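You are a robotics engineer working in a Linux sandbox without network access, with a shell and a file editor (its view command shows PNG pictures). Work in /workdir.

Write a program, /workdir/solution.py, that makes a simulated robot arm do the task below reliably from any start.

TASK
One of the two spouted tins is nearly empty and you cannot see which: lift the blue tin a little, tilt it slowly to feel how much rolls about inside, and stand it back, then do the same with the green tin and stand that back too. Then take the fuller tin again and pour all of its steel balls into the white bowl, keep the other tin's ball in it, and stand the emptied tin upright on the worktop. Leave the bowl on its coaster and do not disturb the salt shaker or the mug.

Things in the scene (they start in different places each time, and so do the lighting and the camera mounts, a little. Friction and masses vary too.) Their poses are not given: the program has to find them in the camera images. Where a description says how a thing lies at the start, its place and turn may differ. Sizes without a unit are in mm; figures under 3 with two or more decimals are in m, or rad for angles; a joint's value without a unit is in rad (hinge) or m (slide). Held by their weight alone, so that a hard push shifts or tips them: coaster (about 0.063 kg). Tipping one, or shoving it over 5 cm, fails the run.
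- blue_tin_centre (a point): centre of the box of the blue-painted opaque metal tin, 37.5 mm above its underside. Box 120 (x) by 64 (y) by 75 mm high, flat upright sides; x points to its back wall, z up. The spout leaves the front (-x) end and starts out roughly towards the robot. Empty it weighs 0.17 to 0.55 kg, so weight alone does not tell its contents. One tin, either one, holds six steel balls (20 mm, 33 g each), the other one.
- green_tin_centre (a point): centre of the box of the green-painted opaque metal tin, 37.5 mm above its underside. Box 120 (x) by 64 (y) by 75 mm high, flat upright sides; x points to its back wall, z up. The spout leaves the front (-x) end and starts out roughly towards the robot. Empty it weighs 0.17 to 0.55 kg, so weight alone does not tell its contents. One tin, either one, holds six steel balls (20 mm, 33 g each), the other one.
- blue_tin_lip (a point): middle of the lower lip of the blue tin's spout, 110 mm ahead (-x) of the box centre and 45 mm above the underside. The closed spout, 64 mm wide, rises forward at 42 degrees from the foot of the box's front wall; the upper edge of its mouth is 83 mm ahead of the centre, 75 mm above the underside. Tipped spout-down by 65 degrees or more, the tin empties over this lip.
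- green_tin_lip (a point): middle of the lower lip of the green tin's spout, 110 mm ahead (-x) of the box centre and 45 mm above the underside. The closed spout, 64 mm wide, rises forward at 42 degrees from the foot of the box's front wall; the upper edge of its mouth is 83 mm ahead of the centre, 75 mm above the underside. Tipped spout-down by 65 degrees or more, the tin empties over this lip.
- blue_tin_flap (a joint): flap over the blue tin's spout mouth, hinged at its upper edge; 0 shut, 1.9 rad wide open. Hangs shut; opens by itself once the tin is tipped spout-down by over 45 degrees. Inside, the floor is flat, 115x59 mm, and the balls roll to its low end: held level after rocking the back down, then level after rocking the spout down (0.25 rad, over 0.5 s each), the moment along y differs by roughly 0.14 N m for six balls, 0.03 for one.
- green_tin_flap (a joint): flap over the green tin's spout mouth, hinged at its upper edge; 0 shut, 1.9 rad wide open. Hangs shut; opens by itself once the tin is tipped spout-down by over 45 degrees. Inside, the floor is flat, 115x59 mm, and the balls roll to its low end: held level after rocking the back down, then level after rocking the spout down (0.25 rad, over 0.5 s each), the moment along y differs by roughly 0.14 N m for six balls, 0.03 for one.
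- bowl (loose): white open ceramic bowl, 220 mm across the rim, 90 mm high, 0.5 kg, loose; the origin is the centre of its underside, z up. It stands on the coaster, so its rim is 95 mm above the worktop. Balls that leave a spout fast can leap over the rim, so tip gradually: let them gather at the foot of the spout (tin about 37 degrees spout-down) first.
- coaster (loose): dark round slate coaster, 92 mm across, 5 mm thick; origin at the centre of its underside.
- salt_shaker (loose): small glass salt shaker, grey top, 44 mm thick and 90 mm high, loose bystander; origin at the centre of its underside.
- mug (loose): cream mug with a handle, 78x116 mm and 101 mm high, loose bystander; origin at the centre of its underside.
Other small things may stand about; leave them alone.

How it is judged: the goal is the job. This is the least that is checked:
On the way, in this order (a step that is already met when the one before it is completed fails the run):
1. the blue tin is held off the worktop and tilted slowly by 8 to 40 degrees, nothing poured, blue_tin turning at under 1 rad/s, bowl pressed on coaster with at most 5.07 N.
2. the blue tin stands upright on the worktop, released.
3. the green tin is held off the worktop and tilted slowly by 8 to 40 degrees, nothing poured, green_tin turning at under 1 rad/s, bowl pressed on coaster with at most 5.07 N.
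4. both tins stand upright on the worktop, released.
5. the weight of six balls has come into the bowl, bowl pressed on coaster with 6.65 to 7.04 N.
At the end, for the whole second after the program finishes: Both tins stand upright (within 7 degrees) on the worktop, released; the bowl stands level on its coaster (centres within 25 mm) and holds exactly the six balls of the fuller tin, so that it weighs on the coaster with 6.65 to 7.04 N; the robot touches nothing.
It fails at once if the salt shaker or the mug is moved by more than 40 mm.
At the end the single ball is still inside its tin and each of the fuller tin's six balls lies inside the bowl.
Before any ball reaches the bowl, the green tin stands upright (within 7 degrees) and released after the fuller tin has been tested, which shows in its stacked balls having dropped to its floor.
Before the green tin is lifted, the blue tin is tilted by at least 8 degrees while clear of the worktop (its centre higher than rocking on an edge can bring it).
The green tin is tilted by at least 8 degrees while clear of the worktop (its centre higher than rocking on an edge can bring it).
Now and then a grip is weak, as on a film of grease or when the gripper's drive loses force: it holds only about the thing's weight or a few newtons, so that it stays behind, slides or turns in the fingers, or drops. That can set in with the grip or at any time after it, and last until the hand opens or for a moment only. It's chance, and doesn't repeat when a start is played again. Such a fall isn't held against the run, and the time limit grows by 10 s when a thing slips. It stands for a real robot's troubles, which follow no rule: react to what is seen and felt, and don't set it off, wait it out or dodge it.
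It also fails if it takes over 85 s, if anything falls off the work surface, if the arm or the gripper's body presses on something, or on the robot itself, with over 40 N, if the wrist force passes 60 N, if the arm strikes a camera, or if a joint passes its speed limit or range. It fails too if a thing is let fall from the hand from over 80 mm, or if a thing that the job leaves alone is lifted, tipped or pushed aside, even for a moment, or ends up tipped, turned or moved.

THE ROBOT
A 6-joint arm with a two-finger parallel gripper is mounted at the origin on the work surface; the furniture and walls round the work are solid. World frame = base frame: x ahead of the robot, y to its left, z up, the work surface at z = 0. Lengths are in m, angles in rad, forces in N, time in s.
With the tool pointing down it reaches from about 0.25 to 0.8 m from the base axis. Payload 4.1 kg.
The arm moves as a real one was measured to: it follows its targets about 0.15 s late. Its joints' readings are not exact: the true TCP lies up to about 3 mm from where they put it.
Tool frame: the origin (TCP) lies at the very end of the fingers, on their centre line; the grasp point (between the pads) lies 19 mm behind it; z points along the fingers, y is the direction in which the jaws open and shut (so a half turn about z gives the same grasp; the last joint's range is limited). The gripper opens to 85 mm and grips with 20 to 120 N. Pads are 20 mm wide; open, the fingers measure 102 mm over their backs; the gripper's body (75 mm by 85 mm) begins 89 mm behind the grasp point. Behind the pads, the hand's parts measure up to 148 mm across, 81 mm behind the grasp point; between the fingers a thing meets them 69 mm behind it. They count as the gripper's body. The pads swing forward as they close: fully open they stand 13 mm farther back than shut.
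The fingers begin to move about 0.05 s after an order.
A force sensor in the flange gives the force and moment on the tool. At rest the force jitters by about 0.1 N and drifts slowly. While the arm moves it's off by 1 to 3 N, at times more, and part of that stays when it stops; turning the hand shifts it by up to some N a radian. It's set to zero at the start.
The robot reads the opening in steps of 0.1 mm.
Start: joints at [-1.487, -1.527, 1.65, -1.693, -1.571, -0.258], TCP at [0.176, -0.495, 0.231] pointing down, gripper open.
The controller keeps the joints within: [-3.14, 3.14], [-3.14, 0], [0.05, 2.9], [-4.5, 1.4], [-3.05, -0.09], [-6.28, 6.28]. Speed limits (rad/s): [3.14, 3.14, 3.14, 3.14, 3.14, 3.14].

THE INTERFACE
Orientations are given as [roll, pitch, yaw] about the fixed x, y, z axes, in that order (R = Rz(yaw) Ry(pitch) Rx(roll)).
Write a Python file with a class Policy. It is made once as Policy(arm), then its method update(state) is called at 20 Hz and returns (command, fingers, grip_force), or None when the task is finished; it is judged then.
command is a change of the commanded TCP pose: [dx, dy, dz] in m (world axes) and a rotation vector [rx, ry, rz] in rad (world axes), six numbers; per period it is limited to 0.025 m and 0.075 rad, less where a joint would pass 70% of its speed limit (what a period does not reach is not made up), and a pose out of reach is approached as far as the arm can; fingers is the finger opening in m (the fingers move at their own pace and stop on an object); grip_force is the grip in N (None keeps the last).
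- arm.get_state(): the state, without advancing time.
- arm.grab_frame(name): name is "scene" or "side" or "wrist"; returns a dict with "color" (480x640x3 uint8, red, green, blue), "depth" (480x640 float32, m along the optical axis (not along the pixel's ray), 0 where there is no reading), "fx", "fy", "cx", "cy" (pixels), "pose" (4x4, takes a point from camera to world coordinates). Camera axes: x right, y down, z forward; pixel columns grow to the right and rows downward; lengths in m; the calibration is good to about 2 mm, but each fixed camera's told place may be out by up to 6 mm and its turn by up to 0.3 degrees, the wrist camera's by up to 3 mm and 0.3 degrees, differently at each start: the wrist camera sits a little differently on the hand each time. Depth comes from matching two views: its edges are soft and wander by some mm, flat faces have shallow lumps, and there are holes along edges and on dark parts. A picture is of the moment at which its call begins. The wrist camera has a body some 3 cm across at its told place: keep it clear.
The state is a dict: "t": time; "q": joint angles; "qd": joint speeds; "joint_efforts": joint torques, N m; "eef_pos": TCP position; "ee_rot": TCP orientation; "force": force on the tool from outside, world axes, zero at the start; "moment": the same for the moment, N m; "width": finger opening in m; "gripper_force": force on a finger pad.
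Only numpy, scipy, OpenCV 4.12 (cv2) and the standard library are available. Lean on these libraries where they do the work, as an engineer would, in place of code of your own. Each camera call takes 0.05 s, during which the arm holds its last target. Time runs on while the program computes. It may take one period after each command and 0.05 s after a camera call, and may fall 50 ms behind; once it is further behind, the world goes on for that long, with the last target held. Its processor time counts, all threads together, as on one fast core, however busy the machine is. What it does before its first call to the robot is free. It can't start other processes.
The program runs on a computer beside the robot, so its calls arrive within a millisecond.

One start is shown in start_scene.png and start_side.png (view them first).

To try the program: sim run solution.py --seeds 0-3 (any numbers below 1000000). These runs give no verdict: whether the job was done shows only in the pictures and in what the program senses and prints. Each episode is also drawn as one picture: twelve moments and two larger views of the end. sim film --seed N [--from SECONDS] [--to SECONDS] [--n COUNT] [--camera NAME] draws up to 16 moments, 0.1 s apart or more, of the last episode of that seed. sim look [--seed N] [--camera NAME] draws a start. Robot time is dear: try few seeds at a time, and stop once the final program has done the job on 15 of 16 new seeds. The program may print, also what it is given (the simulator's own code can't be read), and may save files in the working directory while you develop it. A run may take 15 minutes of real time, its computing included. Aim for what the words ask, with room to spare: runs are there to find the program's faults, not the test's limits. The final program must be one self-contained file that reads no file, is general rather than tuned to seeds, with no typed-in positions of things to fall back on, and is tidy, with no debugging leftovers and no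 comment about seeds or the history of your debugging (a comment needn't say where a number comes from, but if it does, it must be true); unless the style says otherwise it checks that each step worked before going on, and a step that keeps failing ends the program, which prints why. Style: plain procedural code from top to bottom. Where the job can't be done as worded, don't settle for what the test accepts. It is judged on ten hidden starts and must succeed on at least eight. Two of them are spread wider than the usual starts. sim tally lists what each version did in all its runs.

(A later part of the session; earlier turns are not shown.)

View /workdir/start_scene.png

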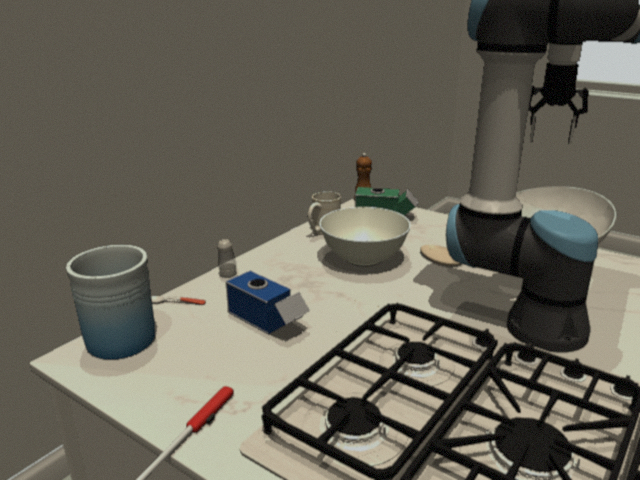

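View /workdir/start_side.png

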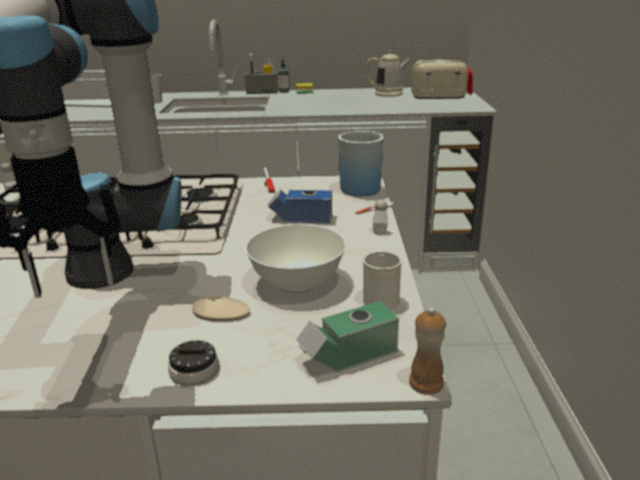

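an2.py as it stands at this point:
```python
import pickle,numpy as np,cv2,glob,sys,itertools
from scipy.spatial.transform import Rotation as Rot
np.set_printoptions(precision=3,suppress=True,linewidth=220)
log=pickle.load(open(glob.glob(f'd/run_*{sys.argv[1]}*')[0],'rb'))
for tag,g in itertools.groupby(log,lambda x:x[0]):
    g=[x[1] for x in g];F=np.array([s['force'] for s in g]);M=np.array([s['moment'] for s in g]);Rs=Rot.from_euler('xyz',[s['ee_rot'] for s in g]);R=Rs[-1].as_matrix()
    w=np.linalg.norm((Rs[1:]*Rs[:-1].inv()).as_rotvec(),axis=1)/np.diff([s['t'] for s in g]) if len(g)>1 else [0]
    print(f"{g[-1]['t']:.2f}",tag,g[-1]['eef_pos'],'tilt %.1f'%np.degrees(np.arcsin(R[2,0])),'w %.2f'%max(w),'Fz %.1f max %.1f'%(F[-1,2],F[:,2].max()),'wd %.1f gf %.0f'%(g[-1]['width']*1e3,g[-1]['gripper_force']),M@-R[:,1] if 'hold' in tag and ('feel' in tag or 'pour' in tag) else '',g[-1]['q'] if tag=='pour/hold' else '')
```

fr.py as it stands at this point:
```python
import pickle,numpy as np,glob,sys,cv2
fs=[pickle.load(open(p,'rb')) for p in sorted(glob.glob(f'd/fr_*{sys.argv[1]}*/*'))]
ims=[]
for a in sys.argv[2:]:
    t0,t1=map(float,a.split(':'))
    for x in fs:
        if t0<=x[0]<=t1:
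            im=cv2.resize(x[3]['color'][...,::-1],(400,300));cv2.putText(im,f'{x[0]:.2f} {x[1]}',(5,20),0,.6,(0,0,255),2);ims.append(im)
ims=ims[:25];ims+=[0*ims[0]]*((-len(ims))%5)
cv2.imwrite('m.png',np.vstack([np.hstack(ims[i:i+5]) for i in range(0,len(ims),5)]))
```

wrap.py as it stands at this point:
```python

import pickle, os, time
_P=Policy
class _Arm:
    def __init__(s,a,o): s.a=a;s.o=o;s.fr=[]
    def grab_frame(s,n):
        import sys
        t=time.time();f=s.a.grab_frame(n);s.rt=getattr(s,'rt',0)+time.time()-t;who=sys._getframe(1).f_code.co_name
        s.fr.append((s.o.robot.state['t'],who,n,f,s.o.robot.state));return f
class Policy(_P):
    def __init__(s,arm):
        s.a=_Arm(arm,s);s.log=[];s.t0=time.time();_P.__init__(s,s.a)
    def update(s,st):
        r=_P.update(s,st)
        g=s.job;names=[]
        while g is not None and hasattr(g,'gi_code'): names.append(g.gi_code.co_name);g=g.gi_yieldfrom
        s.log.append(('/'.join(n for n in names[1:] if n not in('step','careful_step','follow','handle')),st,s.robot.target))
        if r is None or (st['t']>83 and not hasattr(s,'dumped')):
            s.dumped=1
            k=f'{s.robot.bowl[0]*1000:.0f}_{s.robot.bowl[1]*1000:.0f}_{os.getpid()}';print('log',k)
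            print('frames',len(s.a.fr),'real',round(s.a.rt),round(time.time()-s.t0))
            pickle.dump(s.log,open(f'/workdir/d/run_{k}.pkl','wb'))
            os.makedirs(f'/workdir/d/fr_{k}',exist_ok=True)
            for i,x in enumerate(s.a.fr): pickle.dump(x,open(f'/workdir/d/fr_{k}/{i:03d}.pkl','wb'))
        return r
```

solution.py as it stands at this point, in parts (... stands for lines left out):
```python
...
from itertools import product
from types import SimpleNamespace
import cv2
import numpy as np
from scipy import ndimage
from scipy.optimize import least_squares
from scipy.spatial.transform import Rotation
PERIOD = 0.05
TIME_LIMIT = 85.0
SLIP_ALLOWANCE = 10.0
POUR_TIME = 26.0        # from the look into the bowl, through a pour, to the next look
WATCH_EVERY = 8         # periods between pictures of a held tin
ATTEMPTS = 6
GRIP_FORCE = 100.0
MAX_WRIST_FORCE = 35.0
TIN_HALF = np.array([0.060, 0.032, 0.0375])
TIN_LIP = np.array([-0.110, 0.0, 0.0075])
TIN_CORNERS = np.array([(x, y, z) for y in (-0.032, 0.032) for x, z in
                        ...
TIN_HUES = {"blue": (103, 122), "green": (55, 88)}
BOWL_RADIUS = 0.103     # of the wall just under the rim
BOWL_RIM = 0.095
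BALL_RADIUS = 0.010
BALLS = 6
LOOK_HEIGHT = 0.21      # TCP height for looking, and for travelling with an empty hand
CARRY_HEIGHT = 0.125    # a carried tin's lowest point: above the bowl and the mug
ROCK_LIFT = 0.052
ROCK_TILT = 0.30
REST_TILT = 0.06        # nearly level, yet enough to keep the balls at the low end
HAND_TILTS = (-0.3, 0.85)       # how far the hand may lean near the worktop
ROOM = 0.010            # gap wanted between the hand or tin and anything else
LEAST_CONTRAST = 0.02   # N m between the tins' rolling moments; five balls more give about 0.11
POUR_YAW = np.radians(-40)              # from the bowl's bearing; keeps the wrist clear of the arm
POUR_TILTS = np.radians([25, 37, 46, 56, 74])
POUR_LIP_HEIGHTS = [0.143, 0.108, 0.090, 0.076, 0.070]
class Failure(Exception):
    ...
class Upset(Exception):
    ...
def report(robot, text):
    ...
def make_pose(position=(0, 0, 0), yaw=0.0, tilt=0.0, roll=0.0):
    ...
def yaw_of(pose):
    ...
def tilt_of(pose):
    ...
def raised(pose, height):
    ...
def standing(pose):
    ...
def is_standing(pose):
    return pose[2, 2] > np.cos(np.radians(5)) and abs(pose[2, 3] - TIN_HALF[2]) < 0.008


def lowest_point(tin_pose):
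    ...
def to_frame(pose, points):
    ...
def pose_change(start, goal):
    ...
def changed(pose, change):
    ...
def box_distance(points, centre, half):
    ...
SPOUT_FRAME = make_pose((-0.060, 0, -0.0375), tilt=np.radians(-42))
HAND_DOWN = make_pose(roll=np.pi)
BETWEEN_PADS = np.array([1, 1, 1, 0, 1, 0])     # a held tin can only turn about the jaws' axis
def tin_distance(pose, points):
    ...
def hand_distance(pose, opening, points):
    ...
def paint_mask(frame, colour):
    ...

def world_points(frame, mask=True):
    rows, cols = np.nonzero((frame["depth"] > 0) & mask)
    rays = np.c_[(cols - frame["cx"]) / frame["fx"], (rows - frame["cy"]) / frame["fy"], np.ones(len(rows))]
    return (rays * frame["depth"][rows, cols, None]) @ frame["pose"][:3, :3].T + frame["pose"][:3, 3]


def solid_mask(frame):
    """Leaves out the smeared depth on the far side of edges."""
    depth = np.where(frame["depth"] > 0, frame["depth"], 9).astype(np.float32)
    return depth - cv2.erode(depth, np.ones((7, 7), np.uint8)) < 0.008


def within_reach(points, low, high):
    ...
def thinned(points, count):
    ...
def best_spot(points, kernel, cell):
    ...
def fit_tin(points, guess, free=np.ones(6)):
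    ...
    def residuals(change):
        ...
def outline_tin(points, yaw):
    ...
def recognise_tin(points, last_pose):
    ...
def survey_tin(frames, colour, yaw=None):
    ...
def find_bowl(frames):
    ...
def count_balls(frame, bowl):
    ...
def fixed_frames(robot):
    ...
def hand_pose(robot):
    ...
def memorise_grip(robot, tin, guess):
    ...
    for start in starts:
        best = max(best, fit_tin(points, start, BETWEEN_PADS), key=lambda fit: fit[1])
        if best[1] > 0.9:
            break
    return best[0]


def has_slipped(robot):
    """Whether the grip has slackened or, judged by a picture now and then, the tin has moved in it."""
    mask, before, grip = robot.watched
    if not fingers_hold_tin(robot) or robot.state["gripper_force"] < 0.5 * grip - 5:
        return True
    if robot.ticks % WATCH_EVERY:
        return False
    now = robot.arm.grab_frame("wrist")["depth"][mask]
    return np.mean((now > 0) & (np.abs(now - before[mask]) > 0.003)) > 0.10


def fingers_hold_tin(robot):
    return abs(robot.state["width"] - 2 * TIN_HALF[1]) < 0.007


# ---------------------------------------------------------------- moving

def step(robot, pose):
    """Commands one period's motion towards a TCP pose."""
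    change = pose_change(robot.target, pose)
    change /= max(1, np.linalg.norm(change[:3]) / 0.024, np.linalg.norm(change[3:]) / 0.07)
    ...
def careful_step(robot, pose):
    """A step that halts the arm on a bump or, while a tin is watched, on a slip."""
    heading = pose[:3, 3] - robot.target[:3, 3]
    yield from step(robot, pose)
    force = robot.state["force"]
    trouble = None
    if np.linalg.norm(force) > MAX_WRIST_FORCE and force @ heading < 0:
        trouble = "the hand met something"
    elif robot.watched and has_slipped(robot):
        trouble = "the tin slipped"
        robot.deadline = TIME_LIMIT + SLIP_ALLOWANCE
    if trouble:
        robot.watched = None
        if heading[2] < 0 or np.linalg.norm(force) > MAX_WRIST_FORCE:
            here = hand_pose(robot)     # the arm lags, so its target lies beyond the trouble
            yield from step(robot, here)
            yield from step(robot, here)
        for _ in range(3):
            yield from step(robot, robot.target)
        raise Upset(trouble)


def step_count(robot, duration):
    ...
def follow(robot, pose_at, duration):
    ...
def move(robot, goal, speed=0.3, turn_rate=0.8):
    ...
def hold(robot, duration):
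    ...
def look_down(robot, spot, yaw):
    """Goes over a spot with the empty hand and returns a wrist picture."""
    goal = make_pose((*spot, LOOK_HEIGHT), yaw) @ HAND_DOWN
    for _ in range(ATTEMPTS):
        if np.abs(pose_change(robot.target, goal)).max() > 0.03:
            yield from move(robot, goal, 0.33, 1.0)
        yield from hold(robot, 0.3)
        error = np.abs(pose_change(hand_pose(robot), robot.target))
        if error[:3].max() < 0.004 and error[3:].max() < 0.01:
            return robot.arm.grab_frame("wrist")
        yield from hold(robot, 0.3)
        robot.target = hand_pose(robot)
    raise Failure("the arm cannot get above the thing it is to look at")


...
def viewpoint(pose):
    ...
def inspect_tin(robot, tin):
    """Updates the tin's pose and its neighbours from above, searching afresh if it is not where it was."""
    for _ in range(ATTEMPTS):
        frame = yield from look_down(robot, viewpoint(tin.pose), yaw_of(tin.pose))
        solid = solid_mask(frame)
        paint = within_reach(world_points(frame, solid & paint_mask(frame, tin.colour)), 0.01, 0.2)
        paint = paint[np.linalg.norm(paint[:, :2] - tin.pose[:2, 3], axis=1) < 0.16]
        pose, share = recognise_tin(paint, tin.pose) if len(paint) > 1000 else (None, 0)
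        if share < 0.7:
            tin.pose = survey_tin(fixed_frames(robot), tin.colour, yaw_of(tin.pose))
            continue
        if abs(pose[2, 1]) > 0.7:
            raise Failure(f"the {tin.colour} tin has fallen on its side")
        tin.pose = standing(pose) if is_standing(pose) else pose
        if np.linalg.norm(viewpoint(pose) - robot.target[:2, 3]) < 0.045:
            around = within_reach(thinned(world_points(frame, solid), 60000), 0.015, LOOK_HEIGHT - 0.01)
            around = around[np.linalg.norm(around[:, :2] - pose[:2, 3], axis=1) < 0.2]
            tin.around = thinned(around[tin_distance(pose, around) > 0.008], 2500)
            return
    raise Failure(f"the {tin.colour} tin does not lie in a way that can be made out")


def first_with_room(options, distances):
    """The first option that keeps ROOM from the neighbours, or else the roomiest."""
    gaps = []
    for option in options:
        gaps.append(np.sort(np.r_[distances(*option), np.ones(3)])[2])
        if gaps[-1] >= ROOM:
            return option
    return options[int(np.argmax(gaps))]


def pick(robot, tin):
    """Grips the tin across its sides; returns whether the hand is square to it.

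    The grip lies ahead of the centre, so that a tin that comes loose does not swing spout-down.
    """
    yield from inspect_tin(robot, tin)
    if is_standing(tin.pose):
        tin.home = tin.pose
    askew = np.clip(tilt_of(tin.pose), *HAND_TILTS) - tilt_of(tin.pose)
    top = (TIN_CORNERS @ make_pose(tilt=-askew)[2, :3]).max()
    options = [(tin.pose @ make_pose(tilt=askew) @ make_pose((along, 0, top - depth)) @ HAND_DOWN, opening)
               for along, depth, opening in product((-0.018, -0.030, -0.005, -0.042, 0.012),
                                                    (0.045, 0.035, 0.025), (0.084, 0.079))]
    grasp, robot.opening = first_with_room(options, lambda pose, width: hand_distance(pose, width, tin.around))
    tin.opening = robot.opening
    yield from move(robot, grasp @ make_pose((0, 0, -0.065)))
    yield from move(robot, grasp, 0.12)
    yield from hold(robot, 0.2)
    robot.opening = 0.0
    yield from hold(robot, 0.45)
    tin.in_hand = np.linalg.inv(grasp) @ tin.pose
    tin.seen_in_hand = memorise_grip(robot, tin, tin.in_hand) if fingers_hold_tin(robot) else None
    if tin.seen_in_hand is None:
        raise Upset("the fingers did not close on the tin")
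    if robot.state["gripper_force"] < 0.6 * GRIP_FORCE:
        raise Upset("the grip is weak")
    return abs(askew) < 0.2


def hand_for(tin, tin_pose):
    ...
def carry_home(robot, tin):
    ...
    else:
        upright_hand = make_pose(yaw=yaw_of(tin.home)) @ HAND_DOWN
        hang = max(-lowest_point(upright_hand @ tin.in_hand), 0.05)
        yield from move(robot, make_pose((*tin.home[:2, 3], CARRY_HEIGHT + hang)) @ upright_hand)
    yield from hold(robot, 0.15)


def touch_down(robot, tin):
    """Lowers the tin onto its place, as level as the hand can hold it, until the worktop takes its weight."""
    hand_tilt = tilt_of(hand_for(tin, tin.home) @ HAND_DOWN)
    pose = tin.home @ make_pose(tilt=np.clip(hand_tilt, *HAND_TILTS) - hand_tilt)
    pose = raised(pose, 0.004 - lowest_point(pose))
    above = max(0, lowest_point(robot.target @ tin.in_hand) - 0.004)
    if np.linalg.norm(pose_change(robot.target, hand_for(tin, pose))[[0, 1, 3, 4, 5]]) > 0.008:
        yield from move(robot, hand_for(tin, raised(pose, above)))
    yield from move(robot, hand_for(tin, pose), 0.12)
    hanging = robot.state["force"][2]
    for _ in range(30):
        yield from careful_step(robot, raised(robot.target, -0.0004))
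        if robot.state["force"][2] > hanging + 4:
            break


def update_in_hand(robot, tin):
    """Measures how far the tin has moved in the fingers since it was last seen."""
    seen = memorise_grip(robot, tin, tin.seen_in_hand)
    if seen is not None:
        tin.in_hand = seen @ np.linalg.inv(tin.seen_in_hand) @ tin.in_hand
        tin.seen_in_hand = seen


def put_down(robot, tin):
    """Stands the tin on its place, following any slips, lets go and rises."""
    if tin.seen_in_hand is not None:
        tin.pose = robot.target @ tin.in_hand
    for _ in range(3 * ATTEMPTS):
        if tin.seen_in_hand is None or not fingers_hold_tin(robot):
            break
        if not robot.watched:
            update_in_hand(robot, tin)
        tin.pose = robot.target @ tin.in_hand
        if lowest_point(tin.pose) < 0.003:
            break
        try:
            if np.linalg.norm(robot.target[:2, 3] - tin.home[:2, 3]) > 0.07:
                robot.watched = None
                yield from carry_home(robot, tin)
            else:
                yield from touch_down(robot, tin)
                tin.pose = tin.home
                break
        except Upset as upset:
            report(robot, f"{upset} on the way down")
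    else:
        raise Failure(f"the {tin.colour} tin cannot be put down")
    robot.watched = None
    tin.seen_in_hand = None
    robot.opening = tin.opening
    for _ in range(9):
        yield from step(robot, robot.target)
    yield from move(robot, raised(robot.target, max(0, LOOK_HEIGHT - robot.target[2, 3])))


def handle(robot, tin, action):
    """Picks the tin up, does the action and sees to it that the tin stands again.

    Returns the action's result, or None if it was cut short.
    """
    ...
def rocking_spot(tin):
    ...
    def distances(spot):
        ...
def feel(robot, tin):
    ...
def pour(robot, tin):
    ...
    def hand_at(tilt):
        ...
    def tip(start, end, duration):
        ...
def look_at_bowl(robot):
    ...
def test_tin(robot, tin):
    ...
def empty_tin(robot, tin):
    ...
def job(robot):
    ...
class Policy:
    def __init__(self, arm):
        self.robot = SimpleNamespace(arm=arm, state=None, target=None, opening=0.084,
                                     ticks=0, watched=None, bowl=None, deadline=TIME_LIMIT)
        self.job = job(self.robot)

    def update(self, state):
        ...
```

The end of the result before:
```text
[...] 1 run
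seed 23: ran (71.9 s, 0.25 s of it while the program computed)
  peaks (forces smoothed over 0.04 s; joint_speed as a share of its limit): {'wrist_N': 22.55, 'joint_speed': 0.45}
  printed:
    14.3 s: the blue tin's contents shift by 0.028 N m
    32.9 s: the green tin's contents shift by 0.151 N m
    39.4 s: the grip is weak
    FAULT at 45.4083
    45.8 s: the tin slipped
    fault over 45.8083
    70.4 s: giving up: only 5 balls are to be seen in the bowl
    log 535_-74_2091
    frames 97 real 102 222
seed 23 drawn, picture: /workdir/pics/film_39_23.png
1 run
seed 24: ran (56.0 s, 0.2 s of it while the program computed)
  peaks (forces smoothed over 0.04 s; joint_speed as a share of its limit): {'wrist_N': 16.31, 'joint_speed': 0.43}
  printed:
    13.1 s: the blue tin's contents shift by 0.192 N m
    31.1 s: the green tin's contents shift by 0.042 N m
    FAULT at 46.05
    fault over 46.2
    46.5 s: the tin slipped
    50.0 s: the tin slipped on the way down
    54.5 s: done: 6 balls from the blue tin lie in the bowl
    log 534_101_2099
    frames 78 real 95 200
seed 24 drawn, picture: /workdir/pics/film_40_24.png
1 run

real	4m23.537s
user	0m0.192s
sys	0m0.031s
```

```bash
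cd /workdir; python3 an2.py 2091 | awk '$1>43'| cut -c1-130; echo;python3 an2.py 2092 | awk '$1>53'| cut -c1-130; sim film --seed 22 --from 42.5 --to 54 --n 16 --camera side;  python3 fr.py 2091 45:75
```

View /workdir/pics/film_41_22.png

View /workdir/pics/film_39_23.png

View /workdir/m.png

```text
43.41 empty_tin/pick/move [ 0.452 -0.316  0.036] tilt -0.0 w 0.02 Fz 0.6 max 1.3 wd 84.0 gf 0  
44.06 empty_tin/pick/hold [ 0.453 -0.316  0.031] tilt 0.1 w 0.04 Fz 12.3 max 15.0 wd 60.7 gf 108  
45.76 empty_tin/pour/move [ 0.48  -0.285  0.157] tilt 4.5 w 0.39 Fz -0.7 max 12.3 wd 63.8 gf 0  
47.86 empty_tin/put_down/touch_down/move [ 0.452 -0.316  0.039] tilt -0.0 w 0.28 Fz -0.0 max 1.4 wd 0.0 gf 0  
49.36 empty_tin/put_down/touch_down [ 0.452 -0.316  0.024] tilt -0.0 w 0.00 Fz 0.5 max 1.0 wd 0.0 gf 0  
49.81 empty_tin/put_down [ 0.452 -0.316  0.022] tilt -0.0 w 0.00 Fz 0.7 max 0.9 wd 51.0 gf 0  
50.91 empty_tin/put_down/move [ 0.452 -0.316  0.196] tilt 0.0 w 0.01 Fz 0.2 max 0.7 wd 84.0 gf 0  
51.21 empty_tin/inspect_tin/look_down/hold [ 0.452 -0.316  0.21 ] tilt 0.0 w 0.01 Fz -0.7 max 1.0 wd 84.0 gf 0  
52.06 empty_tin/inspect_tin/look_down/move [ 0.554 -0.296  0.21 ] tilt -0.0 w 0.17 Fz 0.7 max 0.9 wd 84.0 gf 0  
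52.36 empty_tin/inspect_tin/look_down/hold [ 0.569 -0.293  0.21 ] tilt -0.0 w 0.07 Fz -0.2 max 0.4 wd 84.0 gf 0  
52.71 empty_tin/pick/inspect_tin/look_down/hold [ 0.569 -0.293  0.21 ] tilt -0.0 w 0.00 Fz 0.1 max 0.3 wd 84.0 gf 0  
54.61 empty_tin/pick/move [ 0.554 -0.283  0.036] tilt -0.0 w 0.02 Fz 0.3 max 1.6 wd 84.0 gf 0  
55.26 empty_tin/pick/hold [ 0.555 -0.284  0.031] tilt 0.1 w 0.04 Fz 10.4 max 15.5 wd 60.7 gf 109  
57.66 empty_tin/pour/move [ 0.6   -0.158  0.166] tilt 23.2 w 0.64 Fz -5.4 max 10.2 wd 60.7 gf 110  
58.36 empty_tin/pour/tip [ 0.6   -0.145  0.154] tilt 34.3 w 0.45 Fz -4.9 max -3.7 wd 60.7 gf 110  
58.56 empty_tin/pour/hold [ 0.598 -0.144  0.151] tilt 36.5 w 0.24 Fz -5.1 max -4.6 wd 60.7 gf 110 [1.854 1.938 2.014 1.982] 
61.26 empty_tin/pour/tip [ 0.573 -0.116  0.153] tilt 70.9 w 0.49 Fz -2.6 max -2.4 wd 60.7 gf 110  
61.96 empty_tin/pour/hold [ 0.57  -0.112  0.154] tilt 73.9 w 0.28 Fz -3.0 max -3.0 wd 60.7 gf 110 [2.7   2.727 2.739 2.71  2.698 2
63.76 empty_tin/pour/tip [ 0.603 -0.149  0.165] tilt 27.2 w 0.73 Fz -3.7 max -2.3 wd 60.7 gf 110  
65.06 empty_tin/pour/move [ 0.556 -0.278  0.155] tilt 1.0 w 0.64 Fz -3.6 max -2.7 wd 60.7 gf 110  
66.51 empty_tin/put_down/touch_down/move [ 0.554 -0.283  0.039] tilt -0.1 w 0.12 Fz -3.1 max -2.5 wd 60.7 gf 110  
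67.06 empty_tin/put_down/touch_down [ 0.554 -0.283  0.031] tilt -0.1 w 0.00 Fz -2.4 max -2.4 wd 60.7 gf 110  
67.51 empty_tin/put_down [ 0.554 -0.283  0.03 ] tilt -0.0 w 0.01 Fz 0.1 max 7.9 wd 84.0 gf 0  
68.56 empty_tin/put_down/move [ 0.555 -0.284  0.196] tilt 0.0 w 0.01 Fz 0.6 max 0.6 wd 84.0 gf 0  
68.86 empty_tin/inspect_tin/look_down/hold [ 0.554 -0.283  0.21 ] tilt 0.0 w 0.01 Fz -0.1 max 0.4 wd 84.0 gf 0  
70.01 empty_tin/look_at_bowl/look_down/move [ 0.491 -0.089  0.21 ] tilt 0.0 w 0.73 Fz -0.1 max 1.1 wd 84.0 gf 0  
70.31 empty_tin/look_at_bowl/look_down/hold [ 0.485 -0.074  0.21 ] tilt 0.0 w 0.22 Fz -0.0 max 0.3 wd 84.0 gf 0  
70.36  [ 0.485 -0.074  0.21 ] tilt 0.0 w 0.00 Fz -0.2 max -0.2 wd 84.0 gf 0  

53.18 empty_tin/pour/tip [ 0.559 -0.081  0.155] tilt 33.6 w 0.43 Fz -6.4 max -5.6 wd 60.5 gf 109  
53.43 empty_tin/pour/hold [ 0.557 -0.08   0.15 ] tilt 36.6 w 0.24 Fz -6.6 max -6.6 wd 60.5 gf 109 [2.174 2.323 2.267 2.237] 
54.53 empty_tin/pour/tip [ 0.553 -0.076  0.147] tilt 43.9 w 0.24 Fz 0.2 max 0.9 wd 58.0 gf 0  
54.98 empty_tin/put_down [ 0.554 -0.076  0.147] tilt 43.5 w 0.03 Fz 0.5 max 0.7 wd 84.0 gf 0  
55.63 empty_tin/put_down/move [ 0.554 -0.077  0.199] tilt 43.6 w 0.01 Fz 0.0 max 0.7 wd 84.0 gf 0  
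56.83 empty_tin/inspect_tin/look_down/move [ 0.521 -0.047  0.21 ] tilt 2.8 w 0.92 Fz -0.4 max 1.3 wd 84.0 gf 0  
57.13 empty_tin/inspect_tin/look_down/hold [ 0.519 -0.045  0.21 ] tilt 0.1 w 0.26 Fz 0.0 max 0.2 wd 84.0 gf 0  
57.83 empty_tin/inspect_tin/look_down/move [ 0.557 -0.065  0.21 ] tilt 0.0 w 0.22 Fz -0.1 max 0.5 wd 84.0 gf 0  
58.13 empty_tin/inspect_tin/look_down/hold [ 0.567 -0.071  0.21 ] tilt -0.0 w 0.10 Fz 0.1 max 0.2 wd 84.0 gf 0  
58.61 empty_tin/pick/inspect_tin/look_down/hold [ 0.567 -0.071  0.21 ] tilt -0.0 w 0.00 Fz 0.4 max 0.4 wd 84.0 gf 0  
60.62 empty_tin/pick/move [ 0.574 -0.079  0.058] tilt 19.3 w 0.57 Fz 0.3 max 1.5 wd 84.0 gf 0  
61.27 empty_tin/pick/hold [ 0.576 -0.08   0.053] tilt 19.4 w 0.04 Fz 6.0 max 8.6 wd 60.8 gf 109  
63.02 empty_tin/pour/move [ 0.565 -0.084  0.167] tilt 23.9 w 0.30 Fz -7.3 max 6.1 wd 60.7 gf 109  
63.67 empty_tin/pour/tip [ 0.559 -0.081  0.155] tilt 33.6 w 0.44 Fz -6.7 max -5.6 wd 60.7 gf 109  
63.92 empty_tin/pour/hold [ 0.557 -0.08   0.15 ] tilt 36.6 w 0.24 Fz -6.7 max -6.6 wd 60.7 gf 109 [2.198 2.34  2.379 2.272] 
66.62 empty_tin/pour/tip [ 0.529 -0.054  0.152] tilt 71.2 w 0.52 Fz -4.0 max -3.4 wd 60.7 gf 110  
67.27 empty_tin/pour/hold [ 0.526 -0.051  0.154] tilt 73.9 w 0.25 Fz -4.1 max -3.5 wd 60.7 gf 110 [3.035 3.086 3.106 3.072 3.069 3
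69.07 empty_tin/pour/tip [ 0.562 -0.084  0.164] tilt 27.7 w 0.72 Fz -4.8 max -2.9 wd 60.7 gf 109  
71.07 empty_tin/pour/move [0.471 0.221 0.155] tilt 0.5 w 0.44 Fz -5.2 max -3.9 wd 60.7 gf 109  
72.52 empty_tin/put_down/touch_down/move [0.468 0.229 0.04 ] tilt -0.1 w 0.07 Fz -5.0 max -3.7 wd 60.7 gf 109  
73.12 empty_tin/put_down/touch_down [0.468 0.229 0.031] tilt -0.0 w 0.01 Fz -1.9 max -1.9 wd 60.7 gf 110  
73.62 empty_tin/put_down [0.469 0.229 0.03 ] tilt -0.0 w 0.02 Fz 0.4 max 11.6 wd 84.0 gf 0  
74.67 empty_tin/put_down/move [0.469 0.229 0.196] tilt 0.0 w 0.01 Fz 0.5 max 0.5 wd 84.0 gf 0  
74.97 empty_tin/inspect_tin/look_down/hold [0.469 0.229 0.21 ] tilt 0.0 w 0.01 Fz 0.0 max 0.8 wd 84.0 gf 0  
76.22 empty_tin/look_at_bowl/look_down/move [ 0.44  -0.001  0.21 ] tilt 0.0 w 0.46 Fz -0.2 max 0.9 wd 84.0 gf 0  
76.52 empty_tin/look_at_bowl/look_down/hold [ 0.437 -0.017  0.21 ] tilt -0.0 w 0.13 Fz -0.1 max 0.4 wd 84.0 gf 0  
76.57  [ 0.437 -0.017  0.21 ] tilt -0.0 w 0.00 Fz -0.1 max -0.1 wd 84.0 gf 0  
picture: /workdir/pics/part_0_22.png
```

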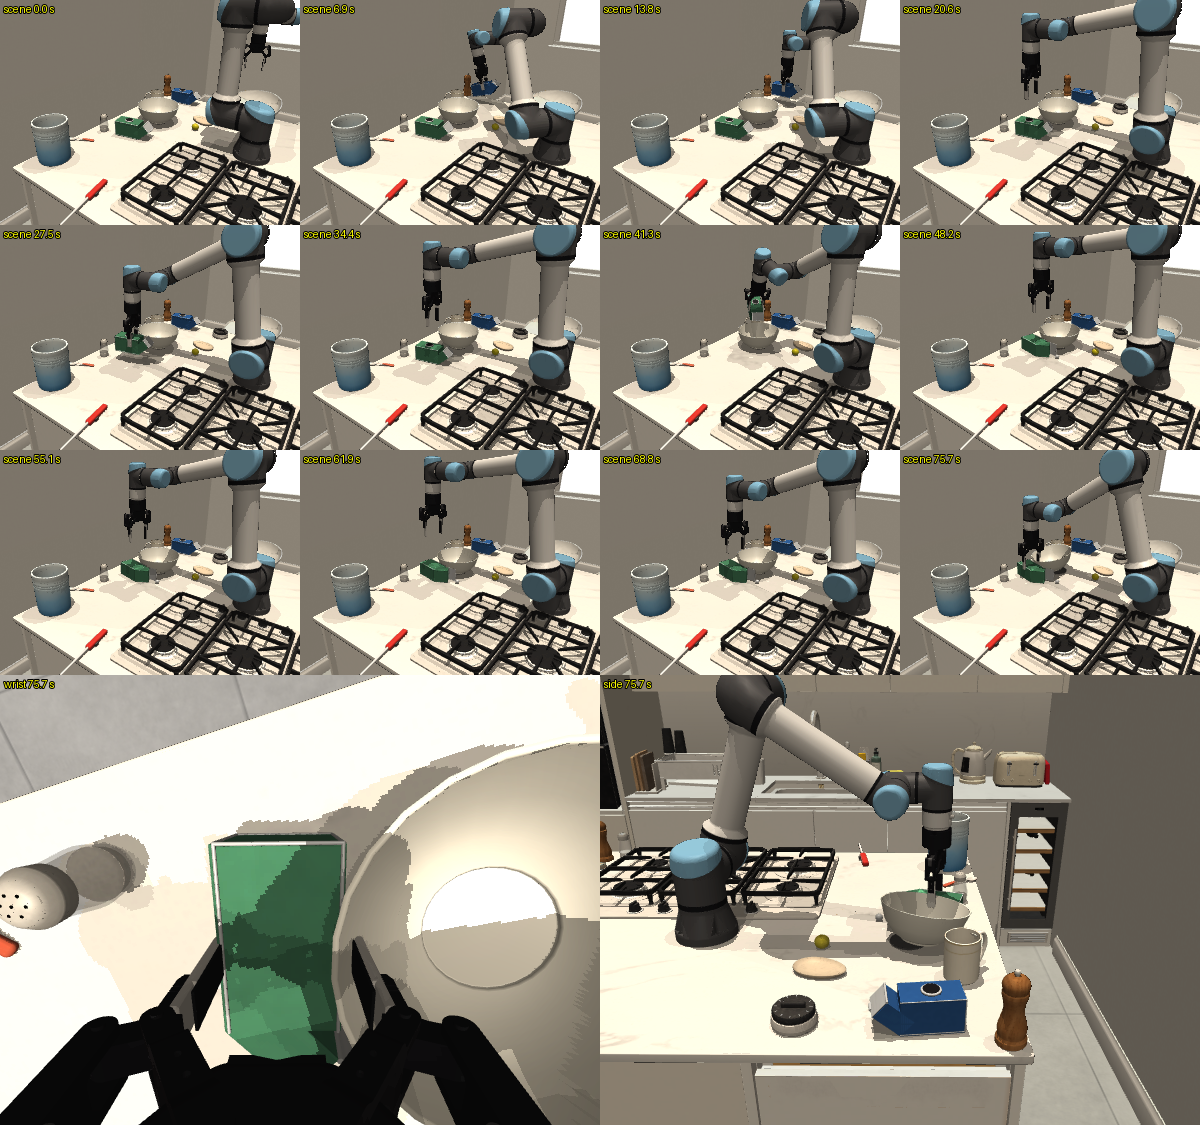

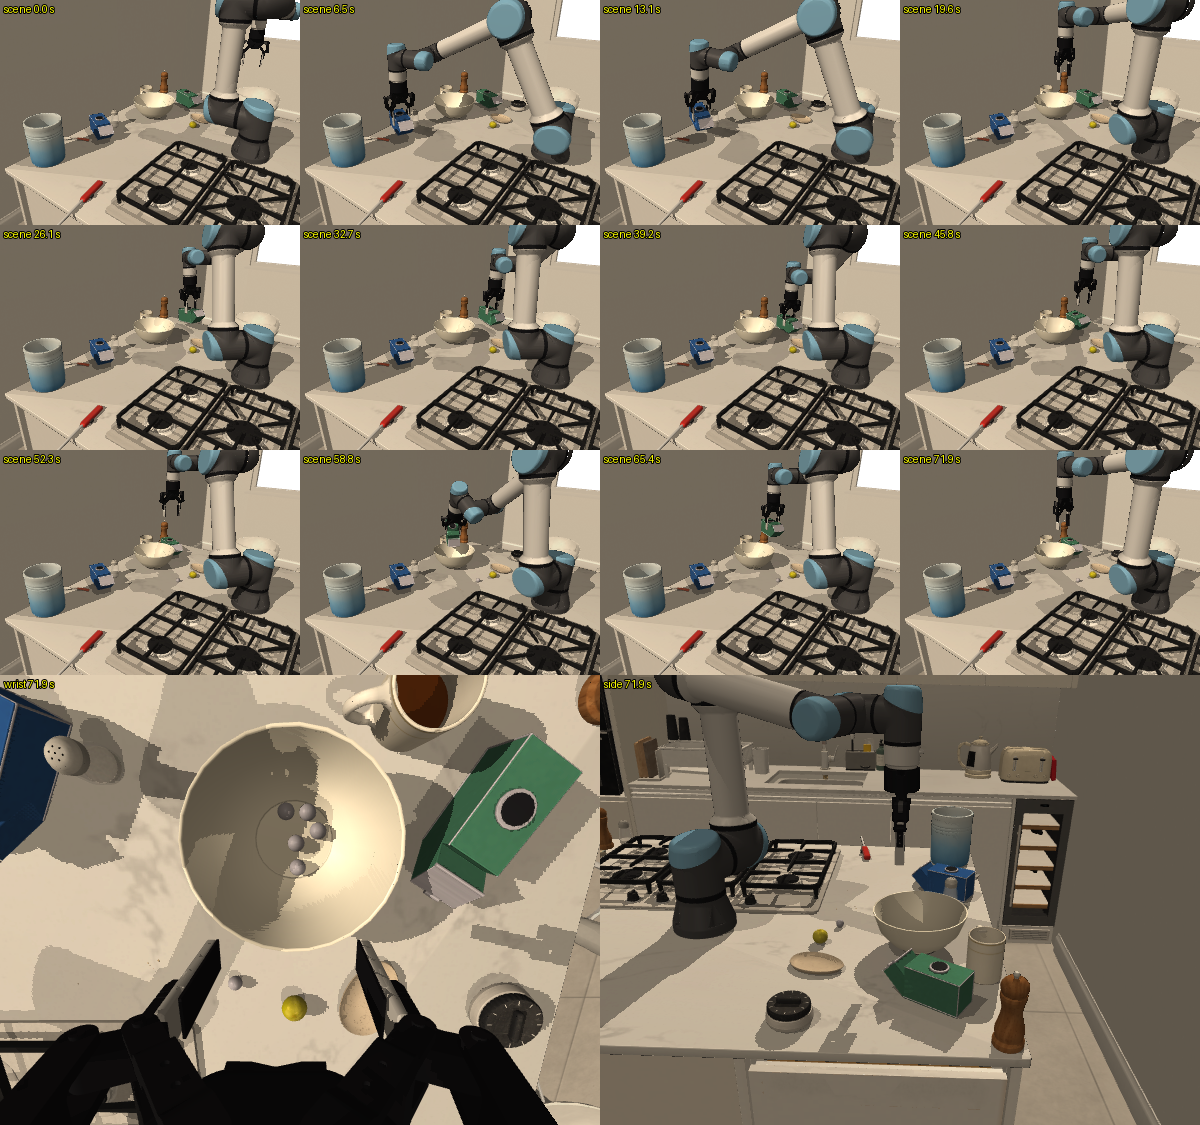

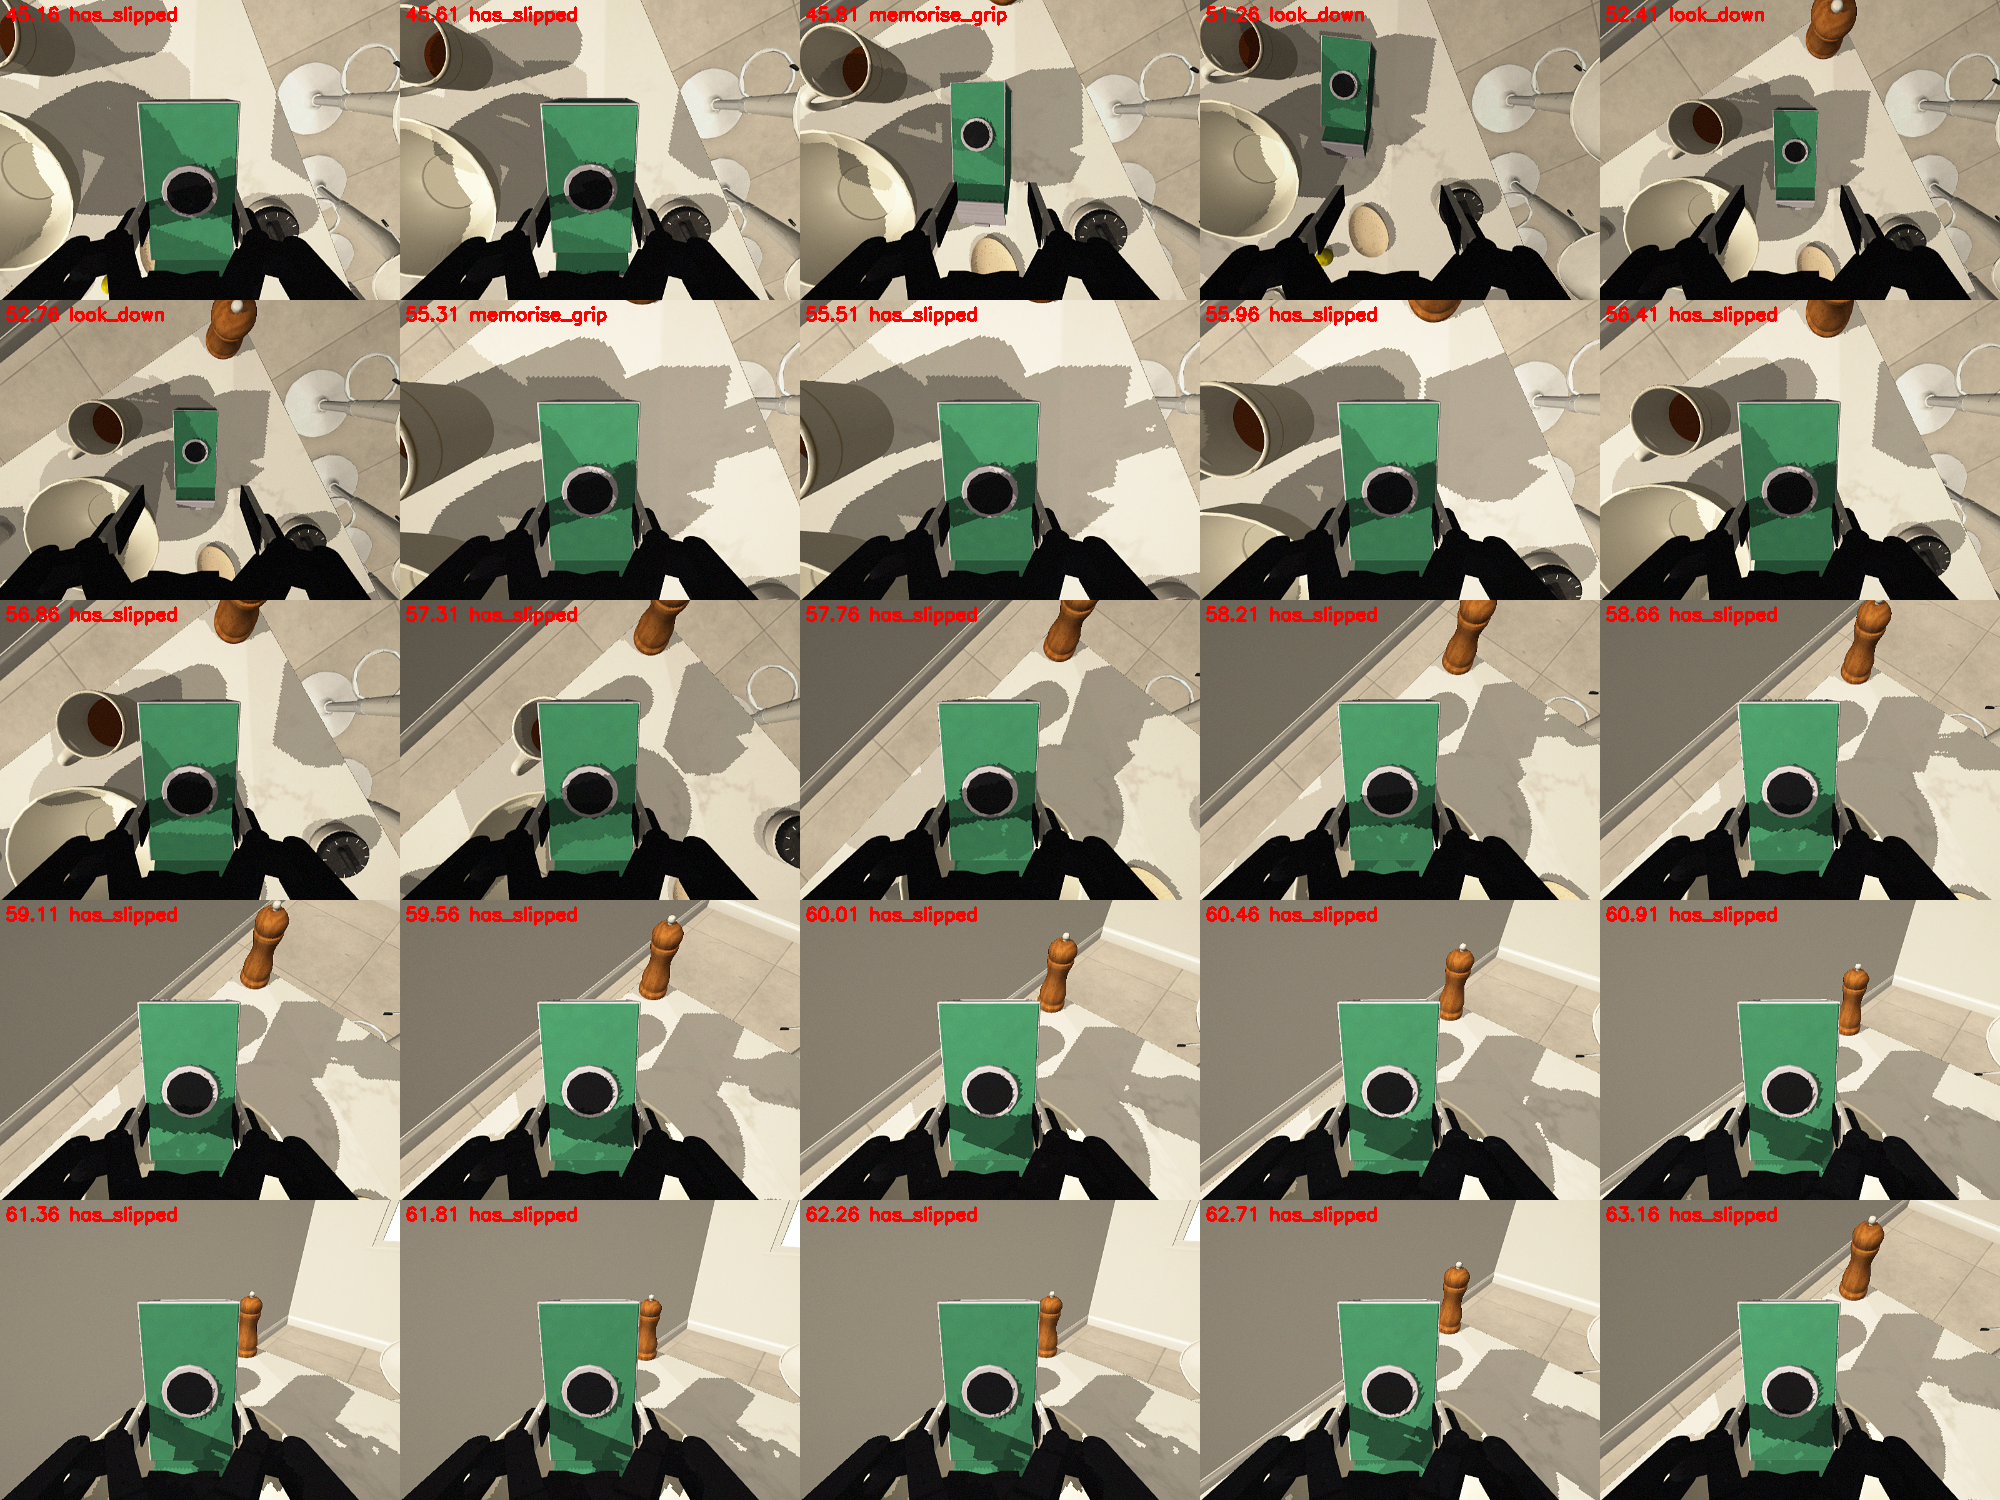

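```bash
cd /workdir; python3 - <<'E'
s=open('solution.py').read()
def rep(a,b):
    global s
    assert a in s,a
    s=s.replace(a,b)
def block(a,b,new):
    global s
    i=s.index(a);j=s.index(b,i);s=s[:i]+new+s[j:]
block("def has_slipped","def fingers_hold_tin",'''def has_slipped(robot):
    """Whether the tin is gone, the grip has slackened or, by a picture now and then, the tin has moved."""
    if not fingers_hold_tin(robot):
        return True
    if not robot.watched:
        return False
    mask, before, grip = robot.watched
    if robot.state["gripper_force"] < 0.5 * grip - 5:
        return True
    if robot.ticks % WATCH_EVERY:
        return False
    now = robot.arm.grab_frame("wrist")["depth"][mask]
    return np.mean((now > 0) & (np.abs(now - before[mask]) > 0.003)) > 0.10


''')
rep("elif robot.watched and has_slipped(robot)","elif robot.holding and has_slipped(robot)")
rep("or, while a tin is watched, on a slip","or a slip")
rep("ticks=0, watched=None,","ticks=0, holding=False, watched=None,")
rep('''    tin.seen_in_hand = memorise_grip(robot, tin, tin.in_hand) if fingers_hold_tin(robot) else None
    if tin.seen_in_hand is None:
''','''    tin.seen_in_hand = memorise_grip(robot, tin, tin.in_hand) if fingers_hold_tin(robot) else None
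    robot.holding = tin.seen_in_hand is not None
    if not robot.holding:
''')
rep('''            return robot.arm.grab_frame("wrist")
''','''            return levelled(robot.arm.grab_frame("wrist"))
''')
rep("def solid_mask",'''def levelled(frame):
    """The frame with its height error taken out, so that the worktop lies at zero."""
    worktop = within_reach(thinned(world_points(frame), 5000), -0.012, 0.012)
    return {**frame, "pose": raised(frame["pose"], -np.median(worktop[:, 2]))}


def solid_mask''')
rep("TIN_HALF[2]) < 0.008","TIN_HALF[2]) < 0.006")
rep("if abs(pose[2, 1]) > 0.7:","if abs(pose[2, 1]) > 0.7 or not is_standing(pose) and lowest_point(pose) < -0.006:")
rep('''        tin.pose = standing(pose) if is_standing(pose) else pose
''','''        tin.pose = standing(pose) if is_standing(pose) else pose
        if np.linalg.norm(pose[:2, 3] - robot.bowl) < BOWL_RADIUS:
            robot.bowl = find_bowl([frame])
''')
block("def first_with_room","def pick",'''def first_with_room(options, distances):
    """The first option that keeps ROOM from the neighbours, or else the roomiest; a few stray points are let be."""
    gaps = []
    for option in options:
        gaps.append(np.sort(np.r_[distances(*option), np.ones(3)])[2])
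        if gaps[-1] >= ROOM:
            return option
    if max(gaps) < -0.006:
        raise Failure("there is no room for the hand beside the tin")
    return options[int(np.argmax(gaps))]


''')
block("def touch_down","def update_in_hand",'''def lower(robot, tin, gap):
    """Brings the tin down to a gap above its place, as level as the hand can hold it."""
    hand_tilt = tilt_of(hand_for(tin, tin.home) @ HAND_DOWN)
    goal = tin.home @ make_pose(tilt=np.clip(hand_tilt, *HAND_TILTS) - hand_tilt)
    goal = raised(goal, gap - lowest_point(goal))
    if np.linalg.norm(tin.pose[:2, 3] - goal[:2, 3]) > 0.010:
        yield from move(robot, hand_for(tin, raised(goal, max(0, lowest_point(tin.pose) - gap))))
    yield from move(robot, hand_for(tin, goal), 0.16, 0.6)


def touch_down(robot):
    """Creeps down until the worktop takes the tin's weight."""
    hanging = robot.state["force"][2]
    for _ in range(30):
        yield from careful_step(robot, raised(robot.target, -0.0004))
        if robot.state["force"][2] > hanging + 4:
            break


''')
block("def put_down","    robot.opening = tin.opening",'''def put_down(robot, tin):
    """Stands the tin on its place, following any slips, lets go and rises."""
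    if robot.holding:
        tin.pose = robot.target @ tin.in_hand
    for _ in range(3 * ATTEMPTS):
        if not robot.holding or not fingers_hold_tin(robot):
            break
        loose = not robot.watched
        if loose:
            update_in_hand(robot, tin)
        tin.pose = robot.target @ tin.in_hand
        if lowest_point(tin.pose) < 0.003:
            break
        try:
            if np.linalg.norm(robot.target[:2, 3] - tin.home[:2, 3]) > 0.07:
                robot.watched = None
                yield from carry_home(robot, tin)
            elif loose and lowest_point(tin.pose) > 0.035:
                robot.watched = None    # a sliding tin has to come down without further halts
                yield from lower(robot, tin, 0.02)
                yield from hold(robot, 0.2)
            else:
                yield from lower(robot, tin, 0.004)
                yield from touch_down(robot)
                tin.pose = tin.home
                break
        except Upset as upset:
            report(robot, f"{upset} on the way down")
    else:
        raise Failure(f"the {tin.colour} tin cannot be put down")
    robot.holding, robot.watched = False, None
''')
open('solution.py','w').write(s)
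s=open('wrap.py').read()
s=s.replace("_P=Policy\n","""_P=Policy
_f=first_with_room
def first_with_room(o,d):
    r=_f(o,d);k=[i for i,x in enumerate(o) if x is r][0];print('   room: option',k,'gap',round(np.sort(np.r_[d(*r),np.ones(3)])[2]*1000,1));return r
""")
s=s.replace("s.dumped=1\n","s.dumped=1;s.a.grab_frame('scene');s.a.grab_frame('side')\n")
open('wrap.py','w').write(s)
E
mk(){ (cat solution.py wrap.py; echo "TAG,DELAY,DUR,FW,FAKE='$2',$3,$4,$5,$6"; cat fault.py) > f_$1.py; }
rm -rf d/fr_* d/run_*
mk A pour/move 0.8 99 0.0637 1; mk B feel/move 4.0 99 0.0637 1; mk C pour/move 0.6 99 0.06382 1; mk D pour/tip 1.5 0.15 0.0638 1
time (sim run f_A.py --seeds 2 > oA & sim run f_B.py --seeds 6 > oB & sim run f_C.py --seeds 11 > oC & sim run f_D.py --seeds 14 > oD & wait); cat oA oB oC oD
```

```text
seed 2: ran (63.14 s, 0.29 s of it while the program computed)
  peaks (forces smoothed over 0.04 s; joint_speed as a share of its limit): {'wrist_N': 15.07, 'joint_speed': 0.46}
  printed:
       room: option 1 gap 11.0
       room: option 0 gap 30.6
    14.3 s: the blue tin's contents shift by 0.041 N m
       room: option 0 gap 76.1
       room: option 0 gap 57.1
    32.0 s: the green tin's contents shift by 0.140 N m
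       room: option 0 gap 76.4
    FAULT at 38.7333
    fault over 40.6333
    40.7 s: the tin slipped
    40.9 s: the tin slipped on the way down
       room: option 0 gap 47.0
    61.5 s: done: 6 balls from the green tin lie in the bowl
    log 475_92_2266
    frames 92 real 138 251
seed 2 drawn, picture: /workdir/pics/film_42_2.png
1 run
seed 6: ran (67.78 s, 0.23 s of it while the program computed)
  peaks (forces smoothed over 0.04 s; joint_speed as a share of its limit): {'wrist_N': 19.69, 'joint_speed': 0.46}
  printed:
       room: option 23 gap 6.1
       room: option 0 gap 28.7
    FAULT at 9.95
    10.6 s: the tin slipped
    fault over 10.6
       room: option 18 gap 12.0
       room: option 0 gap 31.1
    25.1 s: the blue tin's contents shift by 0.073 N m
       room: option 0 gap 90.5
       room: option 0 gap 75.0
    43.1 s: the green tin's contents shift by 0.162 N m
       room: option 0 gap 90.7
    66.2 s: done: 6 balls from the green tin lie in the bowl
    log 549_46_2270
    frames 101 real 109 221
seed 6 drawn, picture: /workdir/pics/film_44_6.png
1 run
seed 11: ran (75.04 s, 0.19 s of it while the program computed)
  peaks (forces smoothed over 0.04 s; joint_speed as a share of its limit): {'wrist_N': 14.1, 'joint_speed': 0.47}
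  printed:
       room: option 0 gap 14.8
       room: option 0 gap 32.5
    14.3 s: the blue tin's contents shift by 0.017 N m
       room: option 0 gap 98.9
       room: option 0 gap 90.3
    24.0 s: the tin slipped
       room: option 0 gap 97.9
       room: option 0 gap 87.3
    30.1 s: the tin slipped
       room: option 0 gap 98.5
       room: option 0 gap 88.0
    43.2 s: the green tin's contents shift by 0.121 N m
       room: option 0 gap 98.2
    FAULT at 49.7667
    fault over 50.1667
    50.2 s: the tin slipped
    50.6 s: the tin slipped on the way down
       room: option 0 gap 102.6
    73.5 s: done: 6 balls from the green tin lie in the bowl
    log 465_98_2276
    frames 103 real 142 274
seed 11 drawn, picture: /workdir/pics/film_45_11.png
1 run
seed 14: ran (68.22 s, 0.77 s of it while the program computed)
  peaks (forces smoothed over 0.04 s; joint_speed as a share of its limit): {'wrist_N': 15.31, 'joint_speed': 0.45}
  printed:
       room: option 1 gap 10.6
       room: option 0 gap 28.7
    13.0 s: the blue tin's contents shift by 0.161 N m
       room: option 0 gap 104.4
       room: option 0 gap 93.5
    30.6 s: the green tin's contents shift by 0.049 N m
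       room: option 1 gap 10.7
    FAULT at 43.4667
    fault over 43.7167
    43.9 s: the tin slipped
       room: option 0 gap 25.9
    66.5 s: done: 6 balls from the blue tin lie in the bowl
    log 598_-107_2271
    frames 97 real 94 219
seed 14 drawn, picture: /workdir/pics/film_43_14.png
1 run

real	4m45.123s
user	0m0.191s
sys	0m0.043s
```

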